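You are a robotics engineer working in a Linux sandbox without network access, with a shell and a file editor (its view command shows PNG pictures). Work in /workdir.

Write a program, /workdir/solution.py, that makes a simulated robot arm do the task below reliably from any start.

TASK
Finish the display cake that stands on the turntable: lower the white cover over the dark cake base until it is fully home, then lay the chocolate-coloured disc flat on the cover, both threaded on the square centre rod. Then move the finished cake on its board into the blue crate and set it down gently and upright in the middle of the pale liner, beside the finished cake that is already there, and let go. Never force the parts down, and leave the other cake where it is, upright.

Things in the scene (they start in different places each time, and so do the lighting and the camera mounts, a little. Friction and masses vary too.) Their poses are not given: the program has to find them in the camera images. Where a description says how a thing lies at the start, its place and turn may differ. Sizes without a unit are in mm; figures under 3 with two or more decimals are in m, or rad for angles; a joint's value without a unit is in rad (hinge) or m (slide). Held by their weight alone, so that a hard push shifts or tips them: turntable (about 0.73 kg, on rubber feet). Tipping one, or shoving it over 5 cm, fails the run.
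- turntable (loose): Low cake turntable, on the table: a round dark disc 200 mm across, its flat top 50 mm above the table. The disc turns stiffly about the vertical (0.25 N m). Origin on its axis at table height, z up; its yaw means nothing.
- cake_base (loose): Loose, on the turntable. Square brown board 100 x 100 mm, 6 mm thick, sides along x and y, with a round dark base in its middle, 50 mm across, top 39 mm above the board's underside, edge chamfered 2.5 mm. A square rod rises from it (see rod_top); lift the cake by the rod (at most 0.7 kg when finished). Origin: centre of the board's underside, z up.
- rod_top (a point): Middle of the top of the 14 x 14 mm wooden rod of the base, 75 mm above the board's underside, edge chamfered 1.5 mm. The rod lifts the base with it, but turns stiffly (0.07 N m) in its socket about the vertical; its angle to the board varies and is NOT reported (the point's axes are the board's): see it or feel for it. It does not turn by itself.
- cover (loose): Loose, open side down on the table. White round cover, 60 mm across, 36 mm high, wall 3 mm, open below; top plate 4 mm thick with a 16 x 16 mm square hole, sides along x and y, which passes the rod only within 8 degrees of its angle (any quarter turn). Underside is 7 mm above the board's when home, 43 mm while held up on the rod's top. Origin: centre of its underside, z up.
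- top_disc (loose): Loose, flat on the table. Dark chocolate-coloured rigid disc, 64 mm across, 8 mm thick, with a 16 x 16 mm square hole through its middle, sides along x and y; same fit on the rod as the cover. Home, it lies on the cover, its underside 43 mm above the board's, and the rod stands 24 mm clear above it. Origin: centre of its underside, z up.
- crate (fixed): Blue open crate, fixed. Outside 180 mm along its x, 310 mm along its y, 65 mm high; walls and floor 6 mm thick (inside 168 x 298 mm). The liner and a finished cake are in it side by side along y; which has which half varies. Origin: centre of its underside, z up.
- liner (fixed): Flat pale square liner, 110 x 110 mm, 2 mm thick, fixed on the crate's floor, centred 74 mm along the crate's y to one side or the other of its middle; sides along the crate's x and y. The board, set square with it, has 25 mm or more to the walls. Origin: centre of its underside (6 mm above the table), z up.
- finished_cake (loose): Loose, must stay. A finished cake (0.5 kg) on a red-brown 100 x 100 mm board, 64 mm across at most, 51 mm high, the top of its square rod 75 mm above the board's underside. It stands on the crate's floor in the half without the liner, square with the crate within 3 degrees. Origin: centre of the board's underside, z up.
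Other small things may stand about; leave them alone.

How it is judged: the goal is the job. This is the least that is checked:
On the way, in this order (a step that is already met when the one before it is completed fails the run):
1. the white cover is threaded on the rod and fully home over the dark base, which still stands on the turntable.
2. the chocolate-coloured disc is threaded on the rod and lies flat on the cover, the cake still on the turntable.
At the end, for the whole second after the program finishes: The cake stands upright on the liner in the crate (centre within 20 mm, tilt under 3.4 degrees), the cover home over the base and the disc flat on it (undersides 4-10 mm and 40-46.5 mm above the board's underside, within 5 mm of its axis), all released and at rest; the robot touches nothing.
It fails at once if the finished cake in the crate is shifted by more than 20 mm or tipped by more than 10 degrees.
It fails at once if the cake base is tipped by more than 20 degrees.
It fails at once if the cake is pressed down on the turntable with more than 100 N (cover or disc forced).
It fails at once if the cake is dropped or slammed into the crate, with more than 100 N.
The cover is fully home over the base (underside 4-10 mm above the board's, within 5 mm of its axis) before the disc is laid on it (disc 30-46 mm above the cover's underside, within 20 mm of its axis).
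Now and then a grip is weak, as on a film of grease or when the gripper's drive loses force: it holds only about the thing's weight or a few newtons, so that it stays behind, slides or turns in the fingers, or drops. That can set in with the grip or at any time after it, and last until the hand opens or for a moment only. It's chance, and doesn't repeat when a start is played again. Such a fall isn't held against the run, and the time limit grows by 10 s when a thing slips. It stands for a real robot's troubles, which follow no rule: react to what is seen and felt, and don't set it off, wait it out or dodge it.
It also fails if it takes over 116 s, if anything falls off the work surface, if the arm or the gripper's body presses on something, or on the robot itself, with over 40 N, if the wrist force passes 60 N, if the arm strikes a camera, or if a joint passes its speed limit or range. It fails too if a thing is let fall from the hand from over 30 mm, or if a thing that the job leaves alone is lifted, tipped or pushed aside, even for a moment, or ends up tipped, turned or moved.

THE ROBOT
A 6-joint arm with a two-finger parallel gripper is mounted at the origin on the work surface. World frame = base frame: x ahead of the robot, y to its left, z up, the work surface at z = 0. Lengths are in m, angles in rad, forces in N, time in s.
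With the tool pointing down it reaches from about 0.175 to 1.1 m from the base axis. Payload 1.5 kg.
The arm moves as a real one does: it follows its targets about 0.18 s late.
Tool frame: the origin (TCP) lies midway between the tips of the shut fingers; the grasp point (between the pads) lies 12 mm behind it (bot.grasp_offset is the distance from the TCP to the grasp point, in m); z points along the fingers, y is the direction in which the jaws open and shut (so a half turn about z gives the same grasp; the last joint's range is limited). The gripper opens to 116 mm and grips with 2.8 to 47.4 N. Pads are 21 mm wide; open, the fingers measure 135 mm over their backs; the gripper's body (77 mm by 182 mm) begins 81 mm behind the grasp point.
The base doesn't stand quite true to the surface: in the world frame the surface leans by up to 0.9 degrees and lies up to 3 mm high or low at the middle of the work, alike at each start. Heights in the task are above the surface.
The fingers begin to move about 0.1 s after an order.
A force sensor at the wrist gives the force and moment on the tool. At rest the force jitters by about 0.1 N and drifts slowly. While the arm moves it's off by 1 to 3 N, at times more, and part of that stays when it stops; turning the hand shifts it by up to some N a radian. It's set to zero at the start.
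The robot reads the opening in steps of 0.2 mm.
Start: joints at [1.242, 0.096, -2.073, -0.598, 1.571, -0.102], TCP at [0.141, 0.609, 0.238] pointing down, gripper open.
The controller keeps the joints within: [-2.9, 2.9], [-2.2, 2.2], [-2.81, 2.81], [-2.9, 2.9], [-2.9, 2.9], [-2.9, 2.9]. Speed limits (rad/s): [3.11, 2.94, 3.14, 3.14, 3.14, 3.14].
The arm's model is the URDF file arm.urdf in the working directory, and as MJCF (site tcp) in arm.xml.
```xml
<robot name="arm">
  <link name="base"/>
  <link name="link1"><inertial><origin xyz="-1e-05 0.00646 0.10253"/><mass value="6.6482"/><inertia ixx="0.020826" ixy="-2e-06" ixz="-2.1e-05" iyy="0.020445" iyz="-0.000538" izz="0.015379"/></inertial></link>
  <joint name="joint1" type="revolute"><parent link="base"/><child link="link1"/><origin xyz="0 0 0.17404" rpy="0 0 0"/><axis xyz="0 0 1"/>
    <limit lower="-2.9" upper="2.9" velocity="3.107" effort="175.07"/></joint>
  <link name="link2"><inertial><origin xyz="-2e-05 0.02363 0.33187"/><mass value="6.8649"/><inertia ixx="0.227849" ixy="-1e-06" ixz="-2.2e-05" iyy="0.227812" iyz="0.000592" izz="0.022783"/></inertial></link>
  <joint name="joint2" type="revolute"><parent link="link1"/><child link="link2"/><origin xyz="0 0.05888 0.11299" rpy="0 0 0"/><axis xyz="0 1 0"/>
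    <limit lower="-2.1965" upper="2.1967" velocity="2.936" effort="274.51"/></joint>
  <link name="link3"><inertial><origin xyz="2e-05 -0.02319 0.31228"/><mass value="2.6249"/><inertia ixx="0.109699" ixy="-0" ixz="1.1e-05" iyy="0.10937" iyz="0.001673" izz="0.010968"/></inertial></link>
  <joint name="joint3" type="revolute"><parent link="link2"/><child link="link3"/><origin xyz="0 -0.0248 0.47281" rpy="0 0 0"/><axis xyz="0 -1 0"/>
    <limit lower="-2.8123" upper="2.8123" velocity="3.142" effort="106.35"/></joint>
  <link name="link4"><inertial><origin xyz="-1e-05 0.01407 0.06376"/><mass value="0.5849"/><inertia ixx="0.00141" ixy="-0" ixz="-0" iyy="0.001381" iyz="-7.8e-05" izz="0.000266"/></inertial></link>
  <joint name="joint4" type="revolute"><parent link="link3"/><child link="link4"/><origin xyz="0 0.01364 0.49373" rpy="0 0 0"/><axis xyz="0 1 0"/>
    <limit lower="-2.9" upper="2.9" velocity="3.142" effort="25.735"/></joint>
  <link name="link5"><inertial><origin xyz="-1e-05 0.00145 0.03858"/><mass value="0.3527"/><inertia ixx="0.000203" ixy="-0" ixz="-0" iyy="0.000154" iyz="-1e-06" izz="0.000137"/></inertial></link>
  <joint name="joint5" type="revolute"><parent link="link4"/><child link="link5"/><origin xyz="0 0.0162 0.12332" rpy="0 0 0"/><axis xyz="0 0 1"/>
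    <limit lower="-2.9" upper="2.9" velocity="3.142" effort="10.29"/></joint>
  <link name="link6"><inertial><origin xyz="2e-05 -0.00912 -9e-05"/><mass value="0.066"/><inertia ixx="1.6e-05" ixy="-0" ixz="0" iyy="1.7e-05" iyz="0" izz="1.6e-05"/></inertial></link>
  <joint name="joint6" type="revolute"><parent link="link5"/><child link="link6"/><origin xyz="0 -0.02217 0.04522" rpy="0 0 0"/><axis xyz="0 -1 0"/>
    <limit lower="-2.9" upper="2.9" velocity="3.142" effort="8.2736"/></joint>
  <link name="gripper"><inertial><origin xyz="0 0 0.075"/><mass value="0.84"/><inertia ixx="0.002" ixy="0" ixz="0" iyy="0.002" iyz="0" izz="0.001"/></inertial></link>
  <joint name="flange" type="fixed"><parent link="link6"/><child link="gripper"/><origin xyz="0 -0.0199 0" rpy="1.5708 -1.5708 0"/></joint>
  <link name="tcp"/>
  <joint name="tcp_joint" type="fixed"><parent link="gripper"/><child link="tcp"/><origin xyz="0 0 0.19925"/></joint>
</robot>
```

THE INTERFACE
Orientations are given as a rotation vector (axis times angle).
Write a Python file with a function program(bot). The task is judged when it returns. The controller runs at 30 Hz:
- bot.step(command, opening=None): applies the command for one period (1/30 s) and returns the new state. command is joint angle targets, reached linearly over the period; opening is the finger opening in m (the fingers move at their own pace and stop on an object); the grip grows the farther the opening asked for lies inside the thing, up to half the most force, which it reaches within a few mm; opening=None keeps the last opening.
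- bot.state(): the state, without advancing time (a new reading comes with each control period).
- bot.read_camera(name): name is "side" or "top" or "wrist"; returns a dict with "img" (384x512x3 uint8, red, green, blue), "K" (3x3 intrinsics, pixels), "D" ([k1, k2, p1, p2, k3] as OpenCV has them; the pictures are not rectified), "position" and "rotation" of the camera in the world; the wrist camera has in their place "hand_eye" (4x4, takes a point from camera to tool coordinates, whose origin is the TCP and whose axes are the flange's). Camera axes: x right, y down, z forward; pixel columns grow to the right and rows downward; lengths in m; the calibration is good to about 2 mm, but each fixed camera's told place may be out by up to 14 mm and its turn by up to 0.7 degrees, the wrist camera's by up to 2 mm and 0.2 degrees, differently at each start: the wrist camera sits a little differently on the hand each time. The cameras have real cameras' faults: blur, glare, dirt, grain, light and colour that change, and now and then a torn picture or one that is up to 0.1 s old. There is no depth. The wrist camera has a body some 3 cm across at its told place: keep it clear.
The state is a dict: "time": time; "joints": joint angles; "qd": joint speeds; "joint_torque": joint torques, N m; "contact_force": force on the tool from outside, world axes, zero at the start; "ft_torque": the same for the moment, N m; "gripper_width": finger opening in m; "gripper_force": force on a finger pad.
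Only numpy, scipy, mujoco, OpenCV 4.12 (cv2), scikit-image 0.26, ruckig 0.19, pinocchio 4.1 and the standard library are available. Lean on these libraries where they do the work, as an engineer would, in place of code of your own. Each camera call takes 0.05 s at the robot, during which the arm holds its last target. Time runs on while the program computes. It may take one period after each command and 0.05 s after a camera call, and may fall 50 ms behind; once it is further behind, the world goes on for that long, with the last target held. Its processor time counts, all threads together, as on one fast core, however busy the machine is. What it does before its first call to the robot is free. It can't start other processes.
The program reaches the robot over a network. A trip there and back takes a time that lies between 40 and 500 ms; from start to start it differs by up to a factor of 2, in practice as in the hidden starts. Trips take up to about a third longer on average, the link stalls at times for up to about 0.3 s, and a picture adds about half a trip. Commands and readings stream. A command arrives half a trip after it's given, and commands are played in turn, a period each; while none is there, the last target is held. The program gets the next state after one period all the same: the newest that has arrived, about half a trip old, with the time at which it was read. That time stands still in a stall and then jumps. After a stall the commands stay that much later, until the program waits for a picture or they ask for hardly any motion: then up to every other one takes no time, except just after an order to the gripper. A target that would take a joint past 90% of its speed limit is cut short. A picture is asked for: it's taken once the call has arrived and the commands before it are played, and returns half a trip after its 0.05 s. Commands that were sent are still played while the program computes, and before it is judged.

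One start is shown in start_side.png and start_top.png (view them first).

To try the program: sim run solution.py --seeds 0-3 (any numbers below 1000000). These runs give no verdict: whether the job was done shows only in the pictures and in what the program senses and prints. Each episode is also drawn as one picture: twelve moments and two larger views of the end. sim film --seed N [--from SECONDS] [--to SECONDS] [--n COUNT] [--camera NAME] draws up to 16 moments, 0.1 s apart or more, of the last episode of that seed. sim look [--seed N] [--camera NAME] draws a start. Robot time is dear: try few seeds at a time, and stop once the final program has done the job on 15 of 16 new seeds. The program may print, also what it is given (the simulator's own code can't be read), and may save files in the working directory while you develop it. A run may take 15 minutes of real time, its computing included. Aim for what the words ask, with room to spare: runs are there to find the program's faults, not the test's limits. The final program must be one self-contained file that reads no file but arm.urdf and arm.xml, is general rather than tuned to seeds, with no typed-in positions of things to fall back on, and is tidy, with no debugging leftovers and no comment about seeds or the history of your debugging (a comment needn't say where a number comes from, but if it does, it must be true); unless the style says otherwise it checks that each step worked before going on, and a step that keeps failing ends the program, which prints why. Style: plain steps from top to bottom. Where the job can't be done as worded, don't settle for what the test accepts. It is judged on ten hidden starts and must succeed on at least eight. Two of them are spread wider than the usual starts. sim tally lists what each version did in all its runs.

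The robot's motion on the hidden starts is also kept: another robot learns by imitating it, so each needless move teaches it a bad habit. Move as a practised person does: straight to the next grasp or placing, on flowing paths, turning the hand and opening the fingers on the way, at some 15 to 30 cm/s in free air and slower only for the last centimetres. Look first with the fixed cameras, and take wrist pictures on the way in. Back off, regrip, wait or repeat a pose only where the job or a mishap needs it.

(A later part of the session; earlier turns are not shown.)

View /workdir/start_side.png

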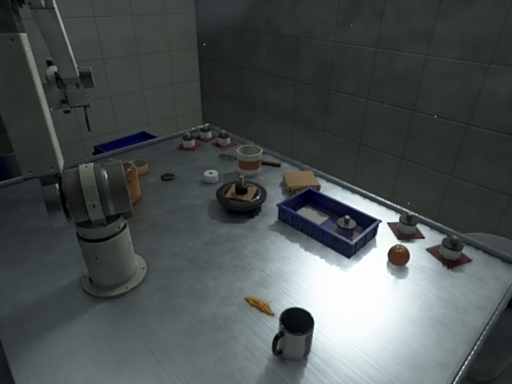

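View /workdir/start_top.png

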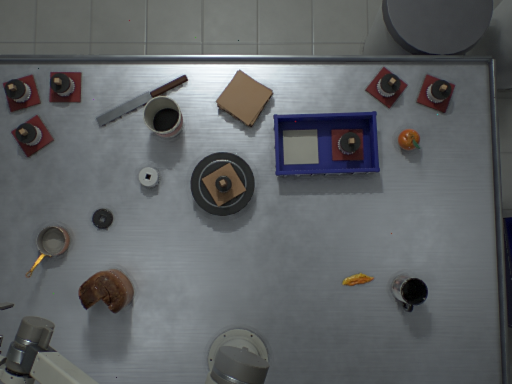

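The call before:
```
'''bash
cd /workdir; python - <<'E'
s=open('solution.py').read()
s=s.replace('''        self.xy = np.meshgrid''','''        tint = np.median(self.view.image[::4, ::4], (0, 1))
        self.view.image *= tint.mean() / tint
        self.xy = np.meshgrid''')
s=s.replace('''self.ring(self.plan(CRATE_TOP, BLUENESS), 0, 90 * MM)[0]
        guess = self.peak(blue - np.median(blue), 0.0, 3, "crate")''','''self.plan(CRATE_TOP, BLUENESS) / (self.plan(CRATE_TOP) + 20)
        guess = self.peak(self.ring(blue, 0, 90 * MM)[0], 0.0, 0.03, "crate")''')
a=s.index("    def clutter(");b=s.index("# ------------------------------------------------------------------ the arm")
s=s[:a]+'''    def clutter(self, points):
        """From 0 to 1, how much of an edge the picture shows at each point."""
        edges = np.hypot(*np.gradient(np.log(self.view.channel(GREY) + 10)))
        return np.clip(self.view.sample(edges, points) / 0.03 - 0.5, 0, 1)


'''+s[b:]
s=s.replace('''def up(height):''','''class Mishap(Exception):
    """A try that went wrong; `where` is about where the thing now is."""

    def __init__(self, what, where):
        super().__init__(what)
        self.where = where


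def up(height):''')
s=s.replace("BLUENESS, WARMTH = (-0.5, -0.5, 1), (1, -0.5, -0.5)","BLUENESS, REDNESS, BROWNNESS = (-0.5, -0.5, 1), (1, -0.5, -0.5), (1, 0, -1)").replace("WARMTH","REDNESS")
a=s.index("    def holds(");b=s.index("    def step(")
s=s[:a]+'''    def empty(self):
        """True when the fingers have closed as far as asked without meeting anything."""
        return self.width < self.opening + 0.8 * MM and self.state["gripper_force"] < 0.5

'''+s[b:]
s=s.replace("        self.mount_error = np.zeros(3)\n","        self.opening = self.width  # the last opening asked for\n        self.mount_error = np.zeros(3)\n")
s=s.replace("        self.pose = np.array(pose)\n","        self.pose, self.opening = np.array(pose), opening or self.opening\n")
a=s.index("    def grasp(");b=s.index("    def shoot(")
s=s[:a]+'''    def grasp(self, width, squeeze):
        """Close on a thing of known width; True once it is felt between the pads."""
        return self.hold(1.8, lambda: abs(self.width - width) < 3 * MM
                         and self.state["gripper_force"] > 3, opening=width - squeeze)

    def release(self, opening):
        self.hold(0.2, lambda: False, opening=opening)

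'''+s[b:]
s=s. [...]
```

View /workdir/dev/m0.png

```text
66 0.57 cover 18.3/1.9 (0.79 0.23) disc 7.5/4.1 (0.84 0.58) !!!
73 0.40 cover 18.4/3.1 (0.62 0.36) disc 3.3/1.0 (0.65 0.36) !!!
78 0.40 cover 7.1/1.7 (0.55 -0.20) disc 3.3/1.0 (0.57 0.38) !!!
seed 1: ran (50.66 s, 0.91 s of it while the program computed)
  peaks (forces smoothed over 0.04 s; joint_speed as a share of its limit): {'wrist_N': 6.11, 'joint_speed': 0.34}
  printed:
    cover held [ 0.      0.     -0.014   1.2217] seen [-0.0017 -0.0005 -0.014   1.2321] (np.float64(0.46428571428571425), np.float64(12.18683661836426))
    Trying again: the cover shifted in the fingers.
    cover held [ 0.      0.     -0.014   1.3963] seen [-0.002  -0.0005 -0.014   1.3653] (np.float64(0.4246031746031746), np.float64(14.220993260424288))
    Trying again: the cover shifted in the fingers.
    cover held [ 0.      0.     -0.014   1.3963] seen [-0.0016 -0.0004 -0.014   1.342 ] (np.float64(0.5238095238095238), np.float64(15.256350146399605))
    Trying again: the cover shifted in the fingers.
    cover held [ 0.      0.     -0.014   1.3963] seen [-0.0012 -0.0003 -0.014   1.4092] (np.float64(0.47817460317460314), np.float64(11.399941960497507))
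    Trying again: the cover shifted in the fingers.
    Stopped: the cover could not be put on the rod in 4 tries.
    /workdir/data/run_1799221725414.pkl
seed 1 drawn, picture: /workdir/pics/film_5_1.png
1 run
0 board [456.   -2.1  50.  -33.2] [-10.  -10.1   0.  -33.2] 1.00 58
0 liner [ 576.3 -361.5    0.    -3.6] [ 2.3 64.5  0.  -3.6] 1.00 39
0 liner [ 576.4 -440.3    8.    -3.6] [ 4.8 -5.   0.   0. ] 0.09 3
0 liner [ 579.  -286.     8.    -3.6] [-2.   1.7  0.   0. ] 1.00 57
1 calibrate_camera [-0.5 -1.1  0.3  0. ] [-0.5 -1.1  0.3  0. ] 1.00 61
2 sight_part [474.6 371.2   0.   10.5] [  8.6 -16.8   0.   10.5] 0.91 61
3 sight_rod [465.8 -21.1  50.  -33. ] [ 1.2 -2.1  0.   0.2] 1.00 28
3 sight_rod [465.8 -21.   50.  -30.4] [0.  0.  0.  2.5] 1.00 72
3 thread [427.8  42.6 145.   11.1] [-1.3  1.2  0.   0.6] 0.46 12
4 is_home [467.2 -24.7  50.  -30.4] [ 1.4 -3.7  0.   0. ] 0.01 -6
4 search_part [474.  371.1   0.    8.7] [-0.6 -0.1  0.  -1.8] 0.91 65
4 search_part [480.6 361.4  50.   11.2] [ 6.  -9.8  0.   0.7] 0.73 38
4 search_part [472.2 -29.3  93.  -13.8] [ 6.4 -8.3  0.  16.7] 0.24 3
4 search_part [474.  371.1   0.    8.7] [0. 0. 0. 0.] 0.91 65
4 search_part [473.9 371.1   0.    9.4] [ 0.5  0.   0.  -1.8] 0.91 65
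4 search_part [471.8 -29.2  93.  -13.8] [-0.4  0.1  0.   0. ] 0.24 4
5 sight_rod [465.6 -21.1  50.  -33.1] [-0.2 -0.1  0.  -0.1] 0.94 22
5 sight_rod [465.7 -21.   50.  -28.9] [0.1 0.2 0.  4.2] 1.00 67
5 thread [442.2  47.  145.    7. ] [-1.2  1.7  0.  -1.8] 0.42 14
6 is_home [466.4 -21.1  50.  -28.9] [ 0.7 -0.1  0.   0. ] 0.00 1
6 search_part [473.3 371.4   0.   11.2] [-0.7  0.3  0.   2.5] 0.89 71
6 search_part [478.  360.7  50.   12.5] [  4.  -10.4   0.    3.7] 0.79 40
6 search_part [481.9  -5.8  93.  -55.5] [ 16.3  15.2   0.  -26.6] 0.11 2
6 search_part [473.3 371.4   0.   11.2] [0. 0. 0. 0.] 0.89 71
6 search_part [473.4 371.3   0.   10.7] [ 0.4 -0.4  0.  -1.8] 0.91 70
6 search_part [482.3 -60.9  56.  -37. ] [ 4.1 -1.2  0.  18.5] 0.04 2
7 sight_rod [465.5 -21.2  50.  -33. ] [-0.1 -0.1  0.   0.1] 0.97 23
7 sight_rod [465.7 -21.   50.  -29.4] [0.2 0.2 0.  3.6] 1.00 67
7 thread [439.9  45.9 145.    7.6] [-1.   1.4  0.  -3.1] 0.52 15
8 is_home [469.4 -23.5  50.  -29.4] [ 3.7 -2.5  0.   0. ] 0.08 2
8 search_part [472.6 371.3   0.   11.8] [-0.8  0.   0.   1.1] 0.91 70
8 search_part [477.3 360.6  50.   10.7] [  3.9 -10.7   0.    0. ] 0.82 40
8 search_part [465.2  -5.1  93.  -36.1] [-0.5 15.9  0.  -6.7] 0.18 2
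8 search_part [472.6 371.3   0.   11.8] [0. 0. 0. 0.] 0.91 70
8 search_part [472.6 371.2   0.   11.9] [ 0.8 -0.1  0.   1.2] 0.91 70
8 search_part [460.5  -1.9  93.  -34.3] [-4.7  3.2  0.   1.8] 0.18 2
9 sight_rod [465.6 -21.2  50.  -33. ] [0.1 0.  0.  0. ] 0.97 24
9 sight_rod [465.7 -21.1  50.  -28.8] [0.1 0.2 0.  4.2] 1.00 67
9 thread [439.   45.  145.   12.5] [-0.7  0.9  0.   0.7] 0.48 11
0.73 shoot [140.1 611.1 231.2  77. ] [140.1 611.1 231.2  77. ] [-0.   0.1  0. ] 116.1 116.1 0.0
1.27 shoot [140.1 611.1 231.2  77. ] [139.4 611.8 231.8  77.1] [0.3 0.4 0.2] 116.1 116.1 0.0
1.86 rise_and_go [140.3 611.  231.1  76.9] [140.2 611.1 231.2  77. ] [-0.   0.2  0.2] 80.0 116.1 0.0
2.06 rise_and_go [151.8 603.1 226.   72.1] [140.2 611.1 231.2  77. ] [-0.1  0.1  0.1] 80.0 115.9 0.0
2.23 rise_and_go [187.1 579.  210.1  57.3] [140.8 610.7 231.   76.8] [ 0.4  0.4 -0. ] 80.0 97.6 0.0
2.46 rise_and_go [227.3 551.4 192.1  40.4] [154.7 601.8 225.2  70.6] [-1.   0.2  0. ] 80.0 80.3 0.0
2.65 rise_and_go [267.6 523.9 174.   23.4] [186.3 580.3 211.   57.5] [-0.4  0.2  0.7] 80.0 79.9 0.0
2.86 rise_and_go [307.8 496.3 156.    6.5] [227.7 552.5 195.8  40.4] [-0.8  0.  -0.6] 80.0 79.9 0.0
3.06 rise_and_go [348.  468.8 137.9 -10.4] [268.1 525.3 178.8  23.6] [-2.8 -0.9 -0.6] 80.0 79.9 0.0
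3.26 rise_and_go [388.3 441.2 119.9 -27.3] [307.7 498.  160.7   7. ] [-2.3  0.6 -0.7] 80.0 79.9 0.0
3.45 rise_and_go [428.4 413.7 101.9 -44.2] [344.  473.4 144.7  -8.4] [-3.4  0.9  0.8] 80.0 79.9 0.0
3.64 rise_and_go [459.3 392.6  88.  -57.2] [381.9 446.9 127.1 -24.4] [-2.9  1.  -1.4] 80.0 79.9 0.0
3.86 rise_and_go [466. 388.  85. -60.] [420.6 413.7 103.6 -42.5] [-4.5  1.8 -0.9] 80.0 79.9 0.0
4.05 shoot [466. 388.  85. -60.] [450.  393.2  90.1 -54.6] [-3.2  2.8  0.1] 80.0 79.9 0.0
4.61 shoot [466. 388.  85. -60.] [465.2 388.3  85.2 -59.9] [-4.1  2.5 -0.1] 80.0 79.9 0.0
4.81 shoot [466. 388.  85. -60.] [465.6 388.1  85.  -60. ] [-4.   2.7  0.1] 80.0 79.9 0.0
5.42 pick_up [466.7 386.6  84.1 -60. ] [466.1 387.9  85.  -60. ] [-4.   2.5  0.2] 80.0 79.9 0.0
5.62 pick_up [471.8 376.7  74.4 -59.7] [466.1 387.9  85.  -60. ] [-4.1  2.5  0.3] 80.0 79.9 0.0
5.81 pick_up [474.6 371.3  49.7 -59.5] [468.2 386.5  84.4 -60. ] [-4.4  2.5 -0. ] 80.0 79.9 0.0
6.02 pick_up [474.6 371.2  25.3 -59.5] [476.2 379.6  76.2 -59.7] [-3.5  3.2  0.5] 80.0 79.9 0.0
6.22 pick_up [474.6 371.2  15.3 -59.5] [475.7 372.4  49.3 -59.6] [-3.9  3.2  0.9] 80.0 79.9 0.0
6.42 pick_up [474.6 371.2  14.  -59.5] [474.1 370.8  25.  -59.5] [-3.3  3.3 -0.1] 80.0 79.9 0.0
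6.62 grasp [474.6 371.2  14.  -59.5] [474.  370.7  16.3 -59.5] [-3.5  2.7  0.1] 58.0 79.9 0.0
6.83 grasp [474.6 371.2  14.  -59.5] [474.1 370.7  14.3 -59.5] [-3.9  2.8  0.3] 58.0 77.2 0.0
7.03 grasp [474.6 371.2  14.  -59.5] [474.2 370.8  14.1 -59.5] [-4.   2.6  1.6] 58.0 59.3 23.7
7.23 thread [474.6 371.2  16.5 -59.5] [474.3 370.8  14.  -59.5] [-4.7  1.9  4.8] 58.0 59.3 23.7
7.42 thread [474.6 371.2  38.5 -59.5] [474.3 370.8  14.  -59.5] [-5.1  1.7  6. ] 58.0 59.3 23.7
7.63 thread [474.2 368.5  72.7 -59.5] [473.7 370.5  15.3 -59.5] [-3.9  2.4 -2.1] 58.0 59.3 23.7
7.83 thread [470.4 340.5  94.6 -59.5] [474.6 371.3  38.5 -59.5] [-4.7  3.6 -0.3] 58.0 59.3 23.7
8.03 thread [463.6 291.4 105.9 -59.5] [476.8 368.8  74.2 -59.3] [-4.4  4.2 -0.6] 58.0 59.3 23.7
8.19 thread [456.6 241.  116.6 -59.5] [474.8 349.1  92.8 -59.2] [-3.8  4.3 -1.4] 58.0 59.3 23.7
8.43 thread [449.7 190.6 127.3 -59.5] [466.9 293.5 108.2 -59.3] [-3.5  3.  -1.2] 58.0 59.3 23.7
8.63 thread [442.7 140.2 138.  -59.5] [460.1 243.  119.1 -59.3] [-4.   3.1 -1.1] 58.0 59.3 23.7
8.82 thread [435.7  89.8 148.7 -59.5] [453.9 197.2 128.9 -59.3] [-3.7  2.  -1.1] 58.0 59.3 23.7
9.02 thread [430.3  50.4 157.1 -59.5] [447.2 147.7 139.3 -59.3] [-4.3  1.9 -1.9] 58.0 59.3 23.7
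9.22 thread [429.1  41.4 159.  -59.5] [440.1  95.5 150.4 -59.3] [-2.8  2.7 -0.8] 58.0 59.3 23.7
9.43 shoot [429.1  41.4 159.  -59.5] [434.6  55.5 159.2 -59.6] [-3.9  2.  -0.5] 58.0 59.3 23.7
9.98 shoot [429.1  41.4 159.  -59.5] [429.2  42.  158.9 -59.4] [-4.2  2.7 -1.1] 58.0 59.3 23.7
10.53 put_back [429.1  41.6 159.  -59.5] [429.1  41.4 159.  -59.5] [-4.   2.6 -0.9] 58.0 59.3 23.7
10.70 put_back [431.1  56.3 159.  -59.5] [429.1  41.4 159.  -59.5] [-3.7  2.6 -0.9] 58.0 59.3 23.7
10.88 put_back [437.4 101.5 159.  -59.5] [429.1  41.4 159.  -59.5] [-3.8  2.7 -1. ] 58.0 59.3 23.7
11.12 put_back [444.5 153.  159.  -59.5] [427.5  60.7 156.7 -59.9] [-3.8  1.8 -0.9] 58.0 59.3 23.7
11.32 put_back [451.6 204.5 159.  -59.5] [433.1 106.1 155.9 -59.7] [-4.2  3.6 -0.9] 58.0 59.3 23.7
11.49 put_back [458.7 256.  159.  -59.5] [439.2 147.8 156.1 -59.7] [-3.7  2.2 -1.5] 58.0 59.3 23.7
11.69 put_back [465.8 307.5 159.  -59.5] [446.4 198.6 156.1 -59.6] [-4.4  2.5 -1.8] 58.0 59.3 23.7
11.92 put_back [472.2 353.8 156.  -59.5] [454.8 256.  156.4 -59.6] [-3.7  2.9 -0.5] 58.0 59.3 23.7
12.12 put_back [474.5 370.7 135.8 -59.5] [462.7 303.6 157.2 -59.5] [-3.3  3.1 -1.5] 58.0 59.3 23.7
12.32 put_back [474.6 371.2 106.1 -59.5] [468.5 343.6 154.4 -59.5] [-3.5  2.6 -1.1] 58.0 59.3 23.7
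12.51 put_back [474.6 371.2  76.1 -59.5] [471.1 364.2 137.8 -59.5] [-4.3  3.4  0.9] 58.0 59.3 23.7
12.72 put_back [474.6 371.2  46.9 -59.5] [474.7 370.  110.2 -59.5] [-4.3  1.9 -0.1] 58.0 59.3 23.7
12.88 put_back [474.6 371.2  28.8 -59.5] [476.5 371.3  89.2 -59.6] [-3.5  2.4 -1. ] 58.0 59.3 23.7
13.10 put_back [474.6 371.2  22.7 -59.5] [476.1 371.1  55.7 -59.6] [-4.4  3.2 -1. ] 58.0 59.3 23.7
13.30 put_back [474.6 371.2  17.8 -59.5] [475.3 371.   33.9 -59.5] [-3.6  3.2 -1.1] 58.0 59.3 23.7
13.52 put_back [474.6 371.2  15.2 -59.5] [474.8 371.4  24.3 -59.5] [-3.8  2.9 -0.8] 58.0 59.3 23.7
13.72 release [474.6 371.2  15.  -59.5] [474.5 371.2  18.7 -59.5] [-3.9  2.8 -1.4] 80.0 59.3 23.7
13.92 rise_and_go [474.6 371.2  15.  -59.5] [474.2 371.   15.5 -59.5] [-4.   2.9 -1.3] 100.0 59.3 23.7
14.12 rise_and_go [474.6 371.2  19.4 -59.5] [474.3 371.1  15.1 -59.5] [-3.8  2.9  0. ] 100.0 70.4 0.0
14.32 rise_and_go [474.6 371.2  45.2 -59.5] [474.3 371.   15.1 -59.5] [-3.8  2.9  0.1] 100.0 91.0 0.0
14.53 rise_and_go [474.6 371.2  81.  -59.5] [473.9 370.8  18.4 -59.5] [-4.2  3.  -1. ] 100.0 99.8 0.0
14.72 rise_and_go [474.6 371.2 117.  -59.5] [475.1 371.9  46.1 -59.5] [-4.   2.6 -0. ] 100.0 100.0 0.0
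14.92 rise_and_go [474.6 371.2 149.5 -59.5] [473.7 371.4  78.7 -59.5] [-3.9  2.9  0.2] 100.0 100.0 0.0
15.12 rise_and_go [474.6 371.2 161.6 -59.5] [470.5 369.8 113.2 -59.5] [-4.1  2.4 -0.1] 100.0 100.0 0.0
15.32 shoot [474.6 371.2 162.  -59.5] [471.3 370.7 144.8 -59.5] [-3.7  2.3 -0.3] 100.0 100.0 0.0
15.51 shoot [474.6 371.2 162.  -59.5] [472.7 371.7 158.3 -59.4] [-3.6  2.7  0.1] 100.0 100.0 0.0
16.10 shoot [474.6 371.2 162.  -59.5] [474.1 371.6 161.7 -59.4] [-4.3  2.2  0. ] 100.0 100.0 0.0
16.82 pick_up [474.6 371.2 161.1 -60. ] [474.6 371.2 162.  -59.5] [-4.4  2.5  0.1] 80.0 100.0 0.0
17.02 pick_up [474.2 371.1 147.7 -66.3] [474.6 371.2 162.  -59.5] [-4.3  2.5  0. ] 80.0 94.6 0.0
17.23 pick_up [474.  371.1 120.  -71.1] [474.6 371.2 162.  -60.8] [-4.1  3.  -0.3] 80.0 80.3 0.0
17.42 pick_up [474.  371.1  90.1 -71.3] [478.8 373.7 155.2 -66.1] [-3.9  2.7  0.3] 80.0 79.9 0.0
17.62 pick_up [474.  371.1  60.1 -71.3] [479.4 373.7 127.8 -70.3] [-4.2  3.3  0.2] 80.0 79.9 0.0
17.82 pick_up [474.  371.1  32.3 -71.3] [479.6 373.5  97.6 -71.1] [-3.3  3.7  0. ] 80.0 79.9 0.0
18.01 pick_up [474.  371.1  17.3 -71.3] [479.9 373.4  70.1 -71.3] [-4.   3.2 -0.2] 80.0 79.9 0.0
18.23 pick_up [474.  371.1  14.1 -71.3] [479.9 373.   40.6 -71.4] [-4.   2.9  0.6] 80.0 79.9 0.0
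18.38 grasp [474.  371.1  14.  -71.3] [476.8 370.9  23.4 -71.4] [-3.6  3.1 -0. ] 58.0 79.9 0.0
18.57 grasp [474.  371.1  14.  -71.3] [475.6 370.1  16.  -71.4] [-3.8  3.1 -0.2] 58.0 79.9 0.0
18.82 grasp [474.  371.1  14.  -71.3] [474.9 370.7  14.8 -71.3] [-3.6  2.9  0.3] 58.0 60.9 0.0
19.01 thread [474.  371.1  15.3 -71.3] [474.7 371.2  14.8 -71.3] [-3.4  1.7  4.1] 58.0 59.5 23.7
19.19 thread [474.  371.1  33.3 -71.3] [474.7 371.3  14.8 -71.3] [-3.4  1.3  6.1] 58.0 59.5 23.7
19.42 thread [473.8 369.8  67.4 -71.3] [474.5 371.3  14.9 -71.3] [-3.6  2.8 -1.4] 58.0 59.5 23.7
19.62 thread [471.7 347.3  92.2 -71.3] [472.4 370.1  30.2 -71.3] [-4.3  3.1 -1.7] 58.0 59.5 23.7
19.79 thread [467.2 299.4 104.4 -71.3] [473.4 371.1  58.6 -71.3] [-2.6  2.4 -0.8] 58.0 59.5 23.7
20.02 thread [462.5 248.7 115.3 -71.3] [470.6 352.   90.3 -70.8] [-4.1  4.  -1. ] 58.0 59.5 23.7
20.23 thread [457.7 198.1 126.2 -71.3] [466.5 307.3 103.9 -70.8] [-3.5  4.4 -0.5] 58.0 59.5 23.7
20.42 thread [452.9 147.5 137.  -71.3] [462.3 259.  114.5 -70.9] [-3.4  3.7 -1.9] 58.0 59.5 23.7
20.61 thread [448.2  96.9 147.9 -71.3] [458.1 210.4 125.  -70.9] [-4.1  2.  -1.6] 58.0 59.5 23.7
20.82 thread [444.3  55.8 156.7 -71.3] [453.4 155.4 136.8 -70.9] [-4.2  2.8 -0.6] 58.0 59.5 23.7
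21.02 thread [443.3  45.3 159.  -71.3] [449.  105.1 147.6 -70.9] [-3.6  3.3 -0.9] 58.0 59.5 23.7
21.23 shoot [443.3  45.3 159.  -71.3] [445.5  64.9 156.5 -71.1] [-4.4  2.2 -1.6] 58.0 59.5 23.7
21.75 shoot [443.3  45.3 159.  -71.3] [443.3  46.  158.7 -71.2] [-3.7  3.2 -0.9] 58.0 59.5 23.7
22.33 put_back [443.3  45.5 159.  -71.3] [443.3  45.2 159.  -71.3] [-3.7  3.3 -0.9] 58.0 59.5 23.7
22.52 put_back [444.7  60.3 159.  -71.3] [443.3  45.2 159.  -71.3] [-3.8  3.2 -1. ] 58.0 59.5 23.7
22.74 put_back [449.  105.7 159.  -71.3] [443.3  45.3 159.  -71.4] [-3.6  2.4 -0.9] 58.0 59.5 23.7
22.92 put_back [453.9 157.4 159.  -71.3] [441.6  59.1 157.8 -71.7] [-3.4  2.5 -0.9] 58.0 59.5 23.7
23.12 put_back [458.7 209.2 159.  -71.3] [443.8 102.2 156.1 -71.5] [-4.2  2.8 -2.4] 58.0 59.5 23.7
23.32 put_back [463.6 261.  159.  -71.3] [448.6 152.3 156.1 -71.4] [-4.8  3.2 -0.9] 58.0 59.5 23.7
23.54 put_back [468.5 312.7 159.  -71.3] [454.1 207.6 156.2 -71.4] [-3.8  3.3 -1.4] 58.0 59.5 23.7
23.74 put_back [472.7 357.2 154.8 -71.3] [459.3 258.1 156.5 -71.4] [-3.9  2.3 -1. ] 58.0 59.5 23.7
23.94 put_back [473.9 370.9 132.7 -71.3] [465.5 308.7 157.4 -71.4] [-3.3  3.4 -0.9] 58.0 59.5 23.7
24.14 put_back [474.  371.1 102.8 -71.3] [468.9 350.1 151.5 -71.2] [-4.5  4.3 -0.2] 58.0 59.5 23.7
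24.34 put_back [474.  371.1  72.8 -71.3] [471.2 366.3 130.7 -71.2] [-3.5  1.8 -0.9] 58.0 59.5 23.7
24.52 put_back [474.  371.1  44.1 -71.3] [474.9 370.4 107.1 -71.3] [-3.   3.1 -1.5] 58.0 59.5 23.7
24.73 put_back [474.  371.1  27.8 -71.3] [476.3 371.4  77.  -71.3] [-3.1  3.4 -1.1] 58.0 59.5 23.7
24.93 put_back [474.  371.1  22.1 -71.3] [475.9 371.2  48.4 -71.4] [-3.2  3.2 -1.4] 58.0 59.5 23.7
25.12 put_back [474.  371.1  17.4 -71.3] [474.6 371.   31.1 -71.3] [-3.2  3.2 -0.9] 58.0 59.5 23.7
25.32 put_back [474.  371.1  15.1 -71.3] [474.3 371.4  24.  -71.3] [-3.4  3.2 -0.6] 58.0 59.5 23.7
25.53 release [474.  371.1  15.  -71.3] [473.9 371.2  18.4 -71.3] [-3.5  3.  -1.4] 80.0 59.5 23.7
25.74 rise_and_go [474.  371.1  15.  -71.3] [473.6 370.9  15.3 -71.3] [-3.3  3.  -1. ] 100.0 59.5 23.7
25.94 rise_and_go [474.  371.1  22.1 -71.3] [473.8 371.   15.1 -71.3] [-3.5  3.4  0.2] 100.0 70.6 0.0
26.13 rise_and_go [474.  371.1  51.  -71.3] [473.8 371.   15.1 -71.3] [-3.6  3.3  0. ] 100.0 90.0 0.0
26.33 rise_and_go [474.  371.1  87.  -71.3] [473.3 370.7  18.9 -71.3] [-3.3  3.3 -1.1] 100.0 99.8 0.0
26.54 rise_and_go [474.  371.1 123.  -71.3] [474.6 371.9  49.  -71.3] [-4.2  2.8 -0.6] 100.0 100.0 0.0
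26.74 rise_and_go [474.  371.1 153.2 -71.3] [472.6 371.   82.8 -71.3] [-4.2  2.8  0.5] 100.0 100.0 0.0
26.94 rise_and_go [474.  371.1 161.9 -71.3] [469.7 369.6 115.9 -71.3] [-4.3  3.6  0.4] 100.0 100.0 0.0
27.12 shoot [474.  371.1 162.  -71.3] [470.8 370.7 143.8 -71.3] [-4.   2.7  1. ] 100.0 100.0 0.0
27.68 shoot [474.  371.1 162.  -71.3] [472.7 372.  161.  -71.1] [-3.8  2.9  0.1] 100.0 100.0 0.0
27.88 shoot [474.  371.1 162.  -71.3] [473.5 371.5 161.7 -71.2] [-3.8  3.3 -0.2] 100.0 100.0 0.0
28.55 pick_up [474.  371.1 161.6 -71.2] [474.  371.1 162.  -71.3] [-3.6  3.1 -0.2] 80.0 100.0 0.0
28.75 pick_up [473.7 371.2 151.3 -70.4] [474.  371.1 162.  -71.3] [-3.4  3.1 -0.1] 80.0 98.4 0.0
28.96 pick_up [473.4 371.3 125.  -69.4] [474.  371.1 162.  -71.1] [-3.3  3.2 -0.2] 80.0 80.8 0.0
29.14 pick_up [473.4 371.3  95.1 -69.3] [477.8 373.4 156.9 -70.4] [-3.2  3.2  1. ] 80.0 80.1 0.0
29.36 pick_up [473.4 371.3  65.1 -69.3] [475.8 371.8 124.9 -69.6] [-3.2  3.   0.2] 80.0 79.9 0.0
29.56 pick_up [473.4 371.3  36.3 -69.3] [475.9 371.5  95.1 -69.5] [-2.9  3.2  0.1] 80.0 79.9 0.0
29.75 pick_up [473.4 371.3  18.7 -69.3] [476.1 371.2  66.3 -69.4] [-3.7  3.1  0.5] 80.0 79.9 0.0
29.95 pick_up [473.4 371.3  14.2 -69.3] [475.9 370.8  38.1 -69.4] [-2.9  3.1 -0.3] 80.0 79.9 0.0
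30.12 grasp [473.4 371.3  14.  -69.3] [474.9 370.   21.6 -69.4] [-3.7  3.4 -0.1] 58.0 79.9 0.0
30.36 grasp [473.4 371.3  14.  -69.3] [474.7 370.1  15.3 -69.4] [-3.5  3.3  0.1] 58.0 79.9 0.0
30.55 grasp [473.4 371.3  14.  -69.3] [474.1 371.2  14.9 -69.3] [-3.5  3.4  0.2] 58.0 62.8 0.0
30.74 thread [473.4 371.3  14.5 -69.3] [474.  371.5  14.8 -69.3] [-3.9  2.6  3.6] 58.0 59.5 23.7
30.95 thread [473.4 371.3  28.5 -69.3] [474.  371.5  14.7 -69.3] [-4.1  2.1  5.9] 58.0 59.5 23.7
31.15 thread [473.3 370.8  61.8 -69.3] [474.  371.5  14.8 -69.3] [-3.1  3.5 -0.6] 58.0 59.5 23.7
31.36 thread [471.6 353.7  89.3 -69.3] [471.5 370.2  29.4 -69.3] [-3.8  3.1 -0.9] 58.0 59.5 23.7
31.56 thread [467.1 308.  102.6 -69.3] [472.4 371.1  63.9 -69.2] [-3.5  4.2 -0.1] 58.0 59.5 23.7
31.76 thread [462.1 257.4 113.4 -69.3] [469.9 352.1  90.  -68.9] [-3.6  3.8 -0.3] 58.0 59.5 23.7
31.96 thread [457.  206.8 124.2 -69.3] [465.5 307.4 103.6 -68.9] [-4.   3.5 -1.2] 58.0 59.5 23.7
32.11 thread [452.  156.2 135.1 -69.3] [462.  269.7 111.9 -68.9] [-3.9  3.2 -1.7] 58.0 59.5 23.7
32.34 thread [447.  105.6 145.9 -69.3] [456.7 210.8 124.6 -69. ] [-4.4  2.9 -0.5] 58.0 59.5 23.7
32.55 thread [442.5  60.6 155.6 -69.3] [452.1 161.4 135.1 -68.9] [-3.7  3.3 -1.3] 58.0 59.5 23.7
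32.76 thread [441.   44.9 158.9 -69.3] [447.3 109.3 146.3 -68.9] [-4.8  3.4 -0.1] 58.0 59.5 23.7
32.96 shoot [440.9  44.5 159.  -69.3] [443.5  67.1 155.6 -69.1] [-3.8  2.6 -0.4] 58.0 59.5 23.7
33.15 shoot [440.9  44.5 159.  -69.3] [441.6  49.6 158.8 -69.2] [-4.2  3.1 -0.7] 58.0 59.5 23.7
34.03 put_back [441.   44.7 159.  -69.3] [440.9  44.5 159.  -69.3] [-3.8  3.1 -1.2] 58.0 59.5 23.7
34.28 put_back [442.4  59.5 159.  -69.3] [440.9  44.5 159.  -69.3] [-3.9  3.1 -1.1] 58.0 59.5 23.7
34.48 put_back [446.9 104.9 159.  -69.3] [440.9  44.8 159.  -69.5] [-3.7  2.2 -1. ] 58.0 59.5 23.7
34.68 put_back [452.1 156.6 159.  -69.3] [439.   65.3 157.  -69.7] [-3.9  1.8 -0.9] 58.0 59.5 23.7
34.83 put_back [457.2 208.4 159.  -69.3] [441.2  97.4 156.1 -69.6] [-4.3  2.2 -1.2] 58.0 59.5 23.7
35.08 put_back [462.3 260.1 159.  -69.3] [447.7 159.9 156.1 -69.5] [-3.3  2.1 -0.9] 58.0 59.5 23.7
35.27 put_back [467.5 311.8 159.  -69.3] [452.7 207.7 156.2 -69.4] [-4.3  3.2 -1.3] 58.0 59.5 23.7
35.46 put_back [471.9 356.8 155.1 -69.3] [457.  249.4 156.3 -69.4] [-3.4  3.4 -0.1] 58.0 59.5 23.7
35.67 put_back [473.4 371.  133.3 -69.3] [463.6 301.5 157.3 -69.4] [-3.1  2.6 -0.7] 58.0 59.5 23.7
35.87 put_back [473.4 371.3 103.4 -69.3] [468.1 344.4 154.  -69.3] [-3.6  4.  -0.3] 58.0 59.5 23.7
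36.08 put_back [473.4 371.3  73.4 -69.3] [469.7 365.3 133.3 -69.3] [-4.6  3.2 -1.2] 58.0 59.5 23.7
36.27 put_back [473.4 371.3  44.6 -69.3] [473.5 370.  109.1 -69.4] [-3.9  3.1 -0.8] 58.0 59.5 23.7
36.48 put_back [473.4 371.3  28.  -69.3] [474.9 371.   78.9 -69.4] [-3.5  2.6 -1. ] 58.0 59.5 23.7
36.68 put_back [473.4 371.3  22.2 -69.3] [474.6 370.8  50.1 -69.4] [-3.5  2.4 -0.2] 58.0 59.5 23.7
36.87 put_back [473.4 371.3  17.5 -69.3] [473.8 370.9  32.1 -69.4] [-3.8  2.8 -1.1] 58.0 59.5 23.7
37.08 put_back [473.4 371.3  15.1 -69.3] [473.5 371.4  23.8 -69.3] [-3.7  2.8 -0.4] 58.0 59.5 23.7
37.28 release [473.4 371.3  15.  -69.3] [473.1 371.3  18.3 -69.3] [-3.8  3.1 -0.8] 80.0 59.5 23.7
37.48 rise_and_go [473.4 371.3  15.  -69.3] [472.8 371.   15.3 -69.3] [-3.5  3.  -0.8] 100.0 59.5 23.7
37.67 rise_and_go [473.4 371.3  22.1 -69.3] [473.  371.1  15.  -69.3] [-3.5  3.1  0.2] 100.0 73.7 0.0
37.88 rise_and_go [473.4 371.3  51.  -69.3] [473.  371.   15.  -69.3] [-3.5  3.   0.2] 100.0 95.0 0.0
38.08 rise_and_go [473.4 371.3  87.  -69.3] [472.5 370.8  19.8 -69.3] [-4.5  2.9 -1.6] 100.0 100.0 0.0
38.28 rise_and_go [473.4 371.3 123.  -69.3] [473.9 372.   49.1 -69.3] [-2.5  2.6 -0.2] 100.0 100.0 0.0
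38.48 rise_and_go [473.4 371.3 153.2 -69.3] [472.  371.2  81.5 -69.3] [-3.7  3.5  0.3] 100.0 100.0 0.0
38.68 rise_and_go [473.4 371.3 161.9 -69.3] [469.7 370.2 116.6 -69.3] [-3.8  3.6 -0.2] 100.0 100.0 0.0
38.88 shoot [473.4 371.3 162.  -69.3] [470.5 371.  147.2 -69.3] [-4.   2.9 -0.3] 100.0 100.0 0.0
39.54 shoot [473.4 371.3 162.  -69.3] [472.5 372.1 161.5 -69.2] [-3.9  3.1  0.2] 100.0 100.0 0.0
40.20 pick_up [473.4 371.3 162.  -69.3] [473.4 371.2 162.  -69.3] [-4.   3.2 -0. ] 80.0 100.0 0.0
40.37 pick_up [473.3 371.3 158.8 -69.2] [473.4 371.2 162.  -69.3] [-4.   3.1 -0.1] 80.0 100.0 0.0
40.58 pick_up [472.8 371.3 139.3 -68.5] [473.4 371.2 162.  -69.3] [-4.   3.2 -0. ] 80.0 91.9 0.0
40.80 pick_up [472.6 371.3 110.1 -68.3] [474.8 372.1 161.3 -69. ] [-3.8  3.2  0.7] 80.0 80.1 0.0
40.98 pick_up [472.6 371.3  80.1 -68.3] [477.  373.3 144.1 -68.6] [-3.8  3.1  1.6] 80.0 79.9 0.0
41.19 pick_up [472.6 371.3  50.2 -68.3] [474.8 371.5 111.2 -68.4] [-3.3  2.8  0.1] 80.0 79.9 0.0
41.40 pick_up [472.6 371.3  25.5 -68.3] [475.2 371.4  80.2 -68.4] [-4.5  2.9  1.1] 80.0 79.9 0.0
41.59 pick_up [472.6 371.3  15.4 -68.3] [475.2 371.1  51.6 -68.4] [-3.8  2.6  0.3] 80.0 79.9 0.0
41.79 pick_up [472.6 371.3  14.  -68.3] [474.3 370.3  28.7 -68.4] [-4.1  2.8  0.5] 80.0 79.9 0.0
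41.98 grasp [472.6 371.3  14.  -68.3] [474.1 370.   18.5 -68.4] [-3.4  3.3  0.2] 58.0 79.9 0.0
42.20 grasp [472.6 371.3  14.  -68.3] [473.5 370.5  14.9 -68.3] [-3.9  2.7  0.5] 58.0 78.5 0.0
42.40 grasp [472.6 371.3  14.  -68.3] [473.  371.3  14.6 -68.2] [-3.8  2.5  2.1] 58.0 59.7 23.8
42.60 thread [472.6 371.3  16.5 -68.3] [473.1 371.4  14.6 -68.2] [-4.3  2.1  4.1] 58.0 59.5 23.7
42.78 thread [472.6 371.3  38.5 -68.3] [473.1 371.5  14.6 -68.2] [-4.6  1.5  5.7] 58.0 59.5 23.7
42.98 thread [472.3 368.6  72.7 -68.3] [472.6 371.2  15.1 -68.2] [-3.4  3.1 -1. ] 58.0 59.5 23.7
43.17 thread [469.5 340.5  94.7 -68.3] [471.1 370.5  33.6 -68.3] [-4.3  3.3 -1.1] 58.0 59.5 23.7
43.39 thread [464.5 291.1 106.1 -68.3] [471.  369.5  71.8 -68. ] [-4.2  3.1 -0.3] 58.0 59.5 23.7
43.59 thread [459.5 240.5 117.  -68.3] [468.2 342.4  94.2 -67.8] [-4.6  3.5  0. ] 58.0 59.5 23.7
43.80 thread [454.4 189.9 127.8 -68.3] [463.3 292.8 106.9 -67.8] [-3.2  3.  -0.6] 58.0 59.5 23.7
44.00 thread [449.3 139.3 138.6 -68.3] [458.6 242.2 117.8 -67.9] [-4.3  2.8 -0.6] 58.0 59.5 23.7
44.19 thread [444.2  88.9 149.4 -68.3] [454.2 193.6 128.2 -67.9] [-3.5  2.7 -1. ] 58.0 59.5 23.7
44.36 thread [440.5  51.4 157.4 -68.3] [450.2 151.4 137.3 -67.9] [-3.5  3.1 -0.6] 58.0 59.5 23.7
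44.59 thread [439.7  44.  159.  -68.3] [444.8  93.3 149.7 -67.9] [-3.7  2.5 -0.4] 58.0 59.5 23.7
44.78 shoot [439.7  44.  159.  -68.3] [441.6  59.1 157.3 -68.1] [-3.2  2.5 -0.8] 58.0 59.5 23.7
45.28 shoot [439.7  44.  159.  -68.3] [439.7  44.7 158.7 -68.2] [-3.8  3.2 -0.7] 58.0 59.5 23.7
45.87 put_back [439.9  45.9 159.  -68.3] [439.7  44.  159.  -68.3] [-3.6  2.9 -0.9] 58.0 59.5 23.7
46.06 put_back [442.5  71.7 159.  -68.3] [439.7  44.  159.  -68.3] [-3.7  3.  -0.9] 58.0 59.5 23.7
46.27 put_back [447.5 121.6 159.  -68.3] [439.6  45.9 159.  -68.6] [-3.8  2.1 -0.8] 58.0 59.5 23.7
46.47 put_back [452.7 173.4 159.  -68.3] [438.   71.3 156.6 -68.6] [-4.1  3.4 -0.2] 58.0 59.5 23.7
46.67 put_back [457.9 225.1 159.  -68.3] [442.3 119.5 156.  -68.5] [-4.3  3.2 -1.6] 58.0 59.5 23.7
46.85 put_back [463.1 276.8 159.  -68.3] [447.1 163.8 156.1 -68.4] [-3.5  3.3 -0.8] 58.0 59.5 23.7
47.06 put_back [468.3 328.3 158.8 -68.3] [452.6 217.  156.2 -68.4] [-4.   3.7 -0.5] 58.0 59.5 23.7
47.26 put_back [472.  365.  150.1 -68.3] [458.4 268.4 156.6 -68.3] [-3.7  3.1 -0.1] 58.0 59.5 23.7
47.48 put_back [472.6 371.3 123.7 -68.3] [465.5 323.7 157.1 -68.3] [-3.2  3.1 -0.1] 58.0 59.5 23.7
47.67 put_back [472.6 371.3  93.7 -68.3] [468.  357.  147.6 -68.2] [-4.   3.3  0.1] 58.0 59.5 23.7
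47.87 put_back [472.6 371.3  63.8 -68.3] [469.8 367.6 124.1 -68.2] [-3.5  3.1 -0.3] 58.0 59.5 23.7
48.07 put_back [472.6 371.3  37.3 -68.3] [473.9 371.1  98.1 -68.3] [-2.5  2.2 -0.2] 58.0 59.5 23.7
48.27 put_back [472.6 371.3  25.7 -68.3] [473.8 371.   66.6 -68.3] [-4.1  2.8 -0.6] 58.0 59.5 23.7
48.46 put_back [472.6 371.3  20.6 -68.3] [473.6 371.   42.6 -68.3] [-4.   2.5 -1. ] 58.0 59.5 23.7
48.67 put_back [472.6 371.3  16.3 -68.3] [472.6 371.2  27.2 -68.3] [-3.8  2.6 -1.4] 58.0 59.5 23.7
48.88 put_back [472.6 371.3  15.  -68.3] [472.5 371.5  21.4 -68.2] [-3.6  2.8 -0.5] 58.0 59.5 23.7
49.08 release [472.6 371.3  15.  -68.3] [472.1 371.1  16.6 -68.3] [-3.8  2.8 -0.4] 80.0 59.5 23.7
```

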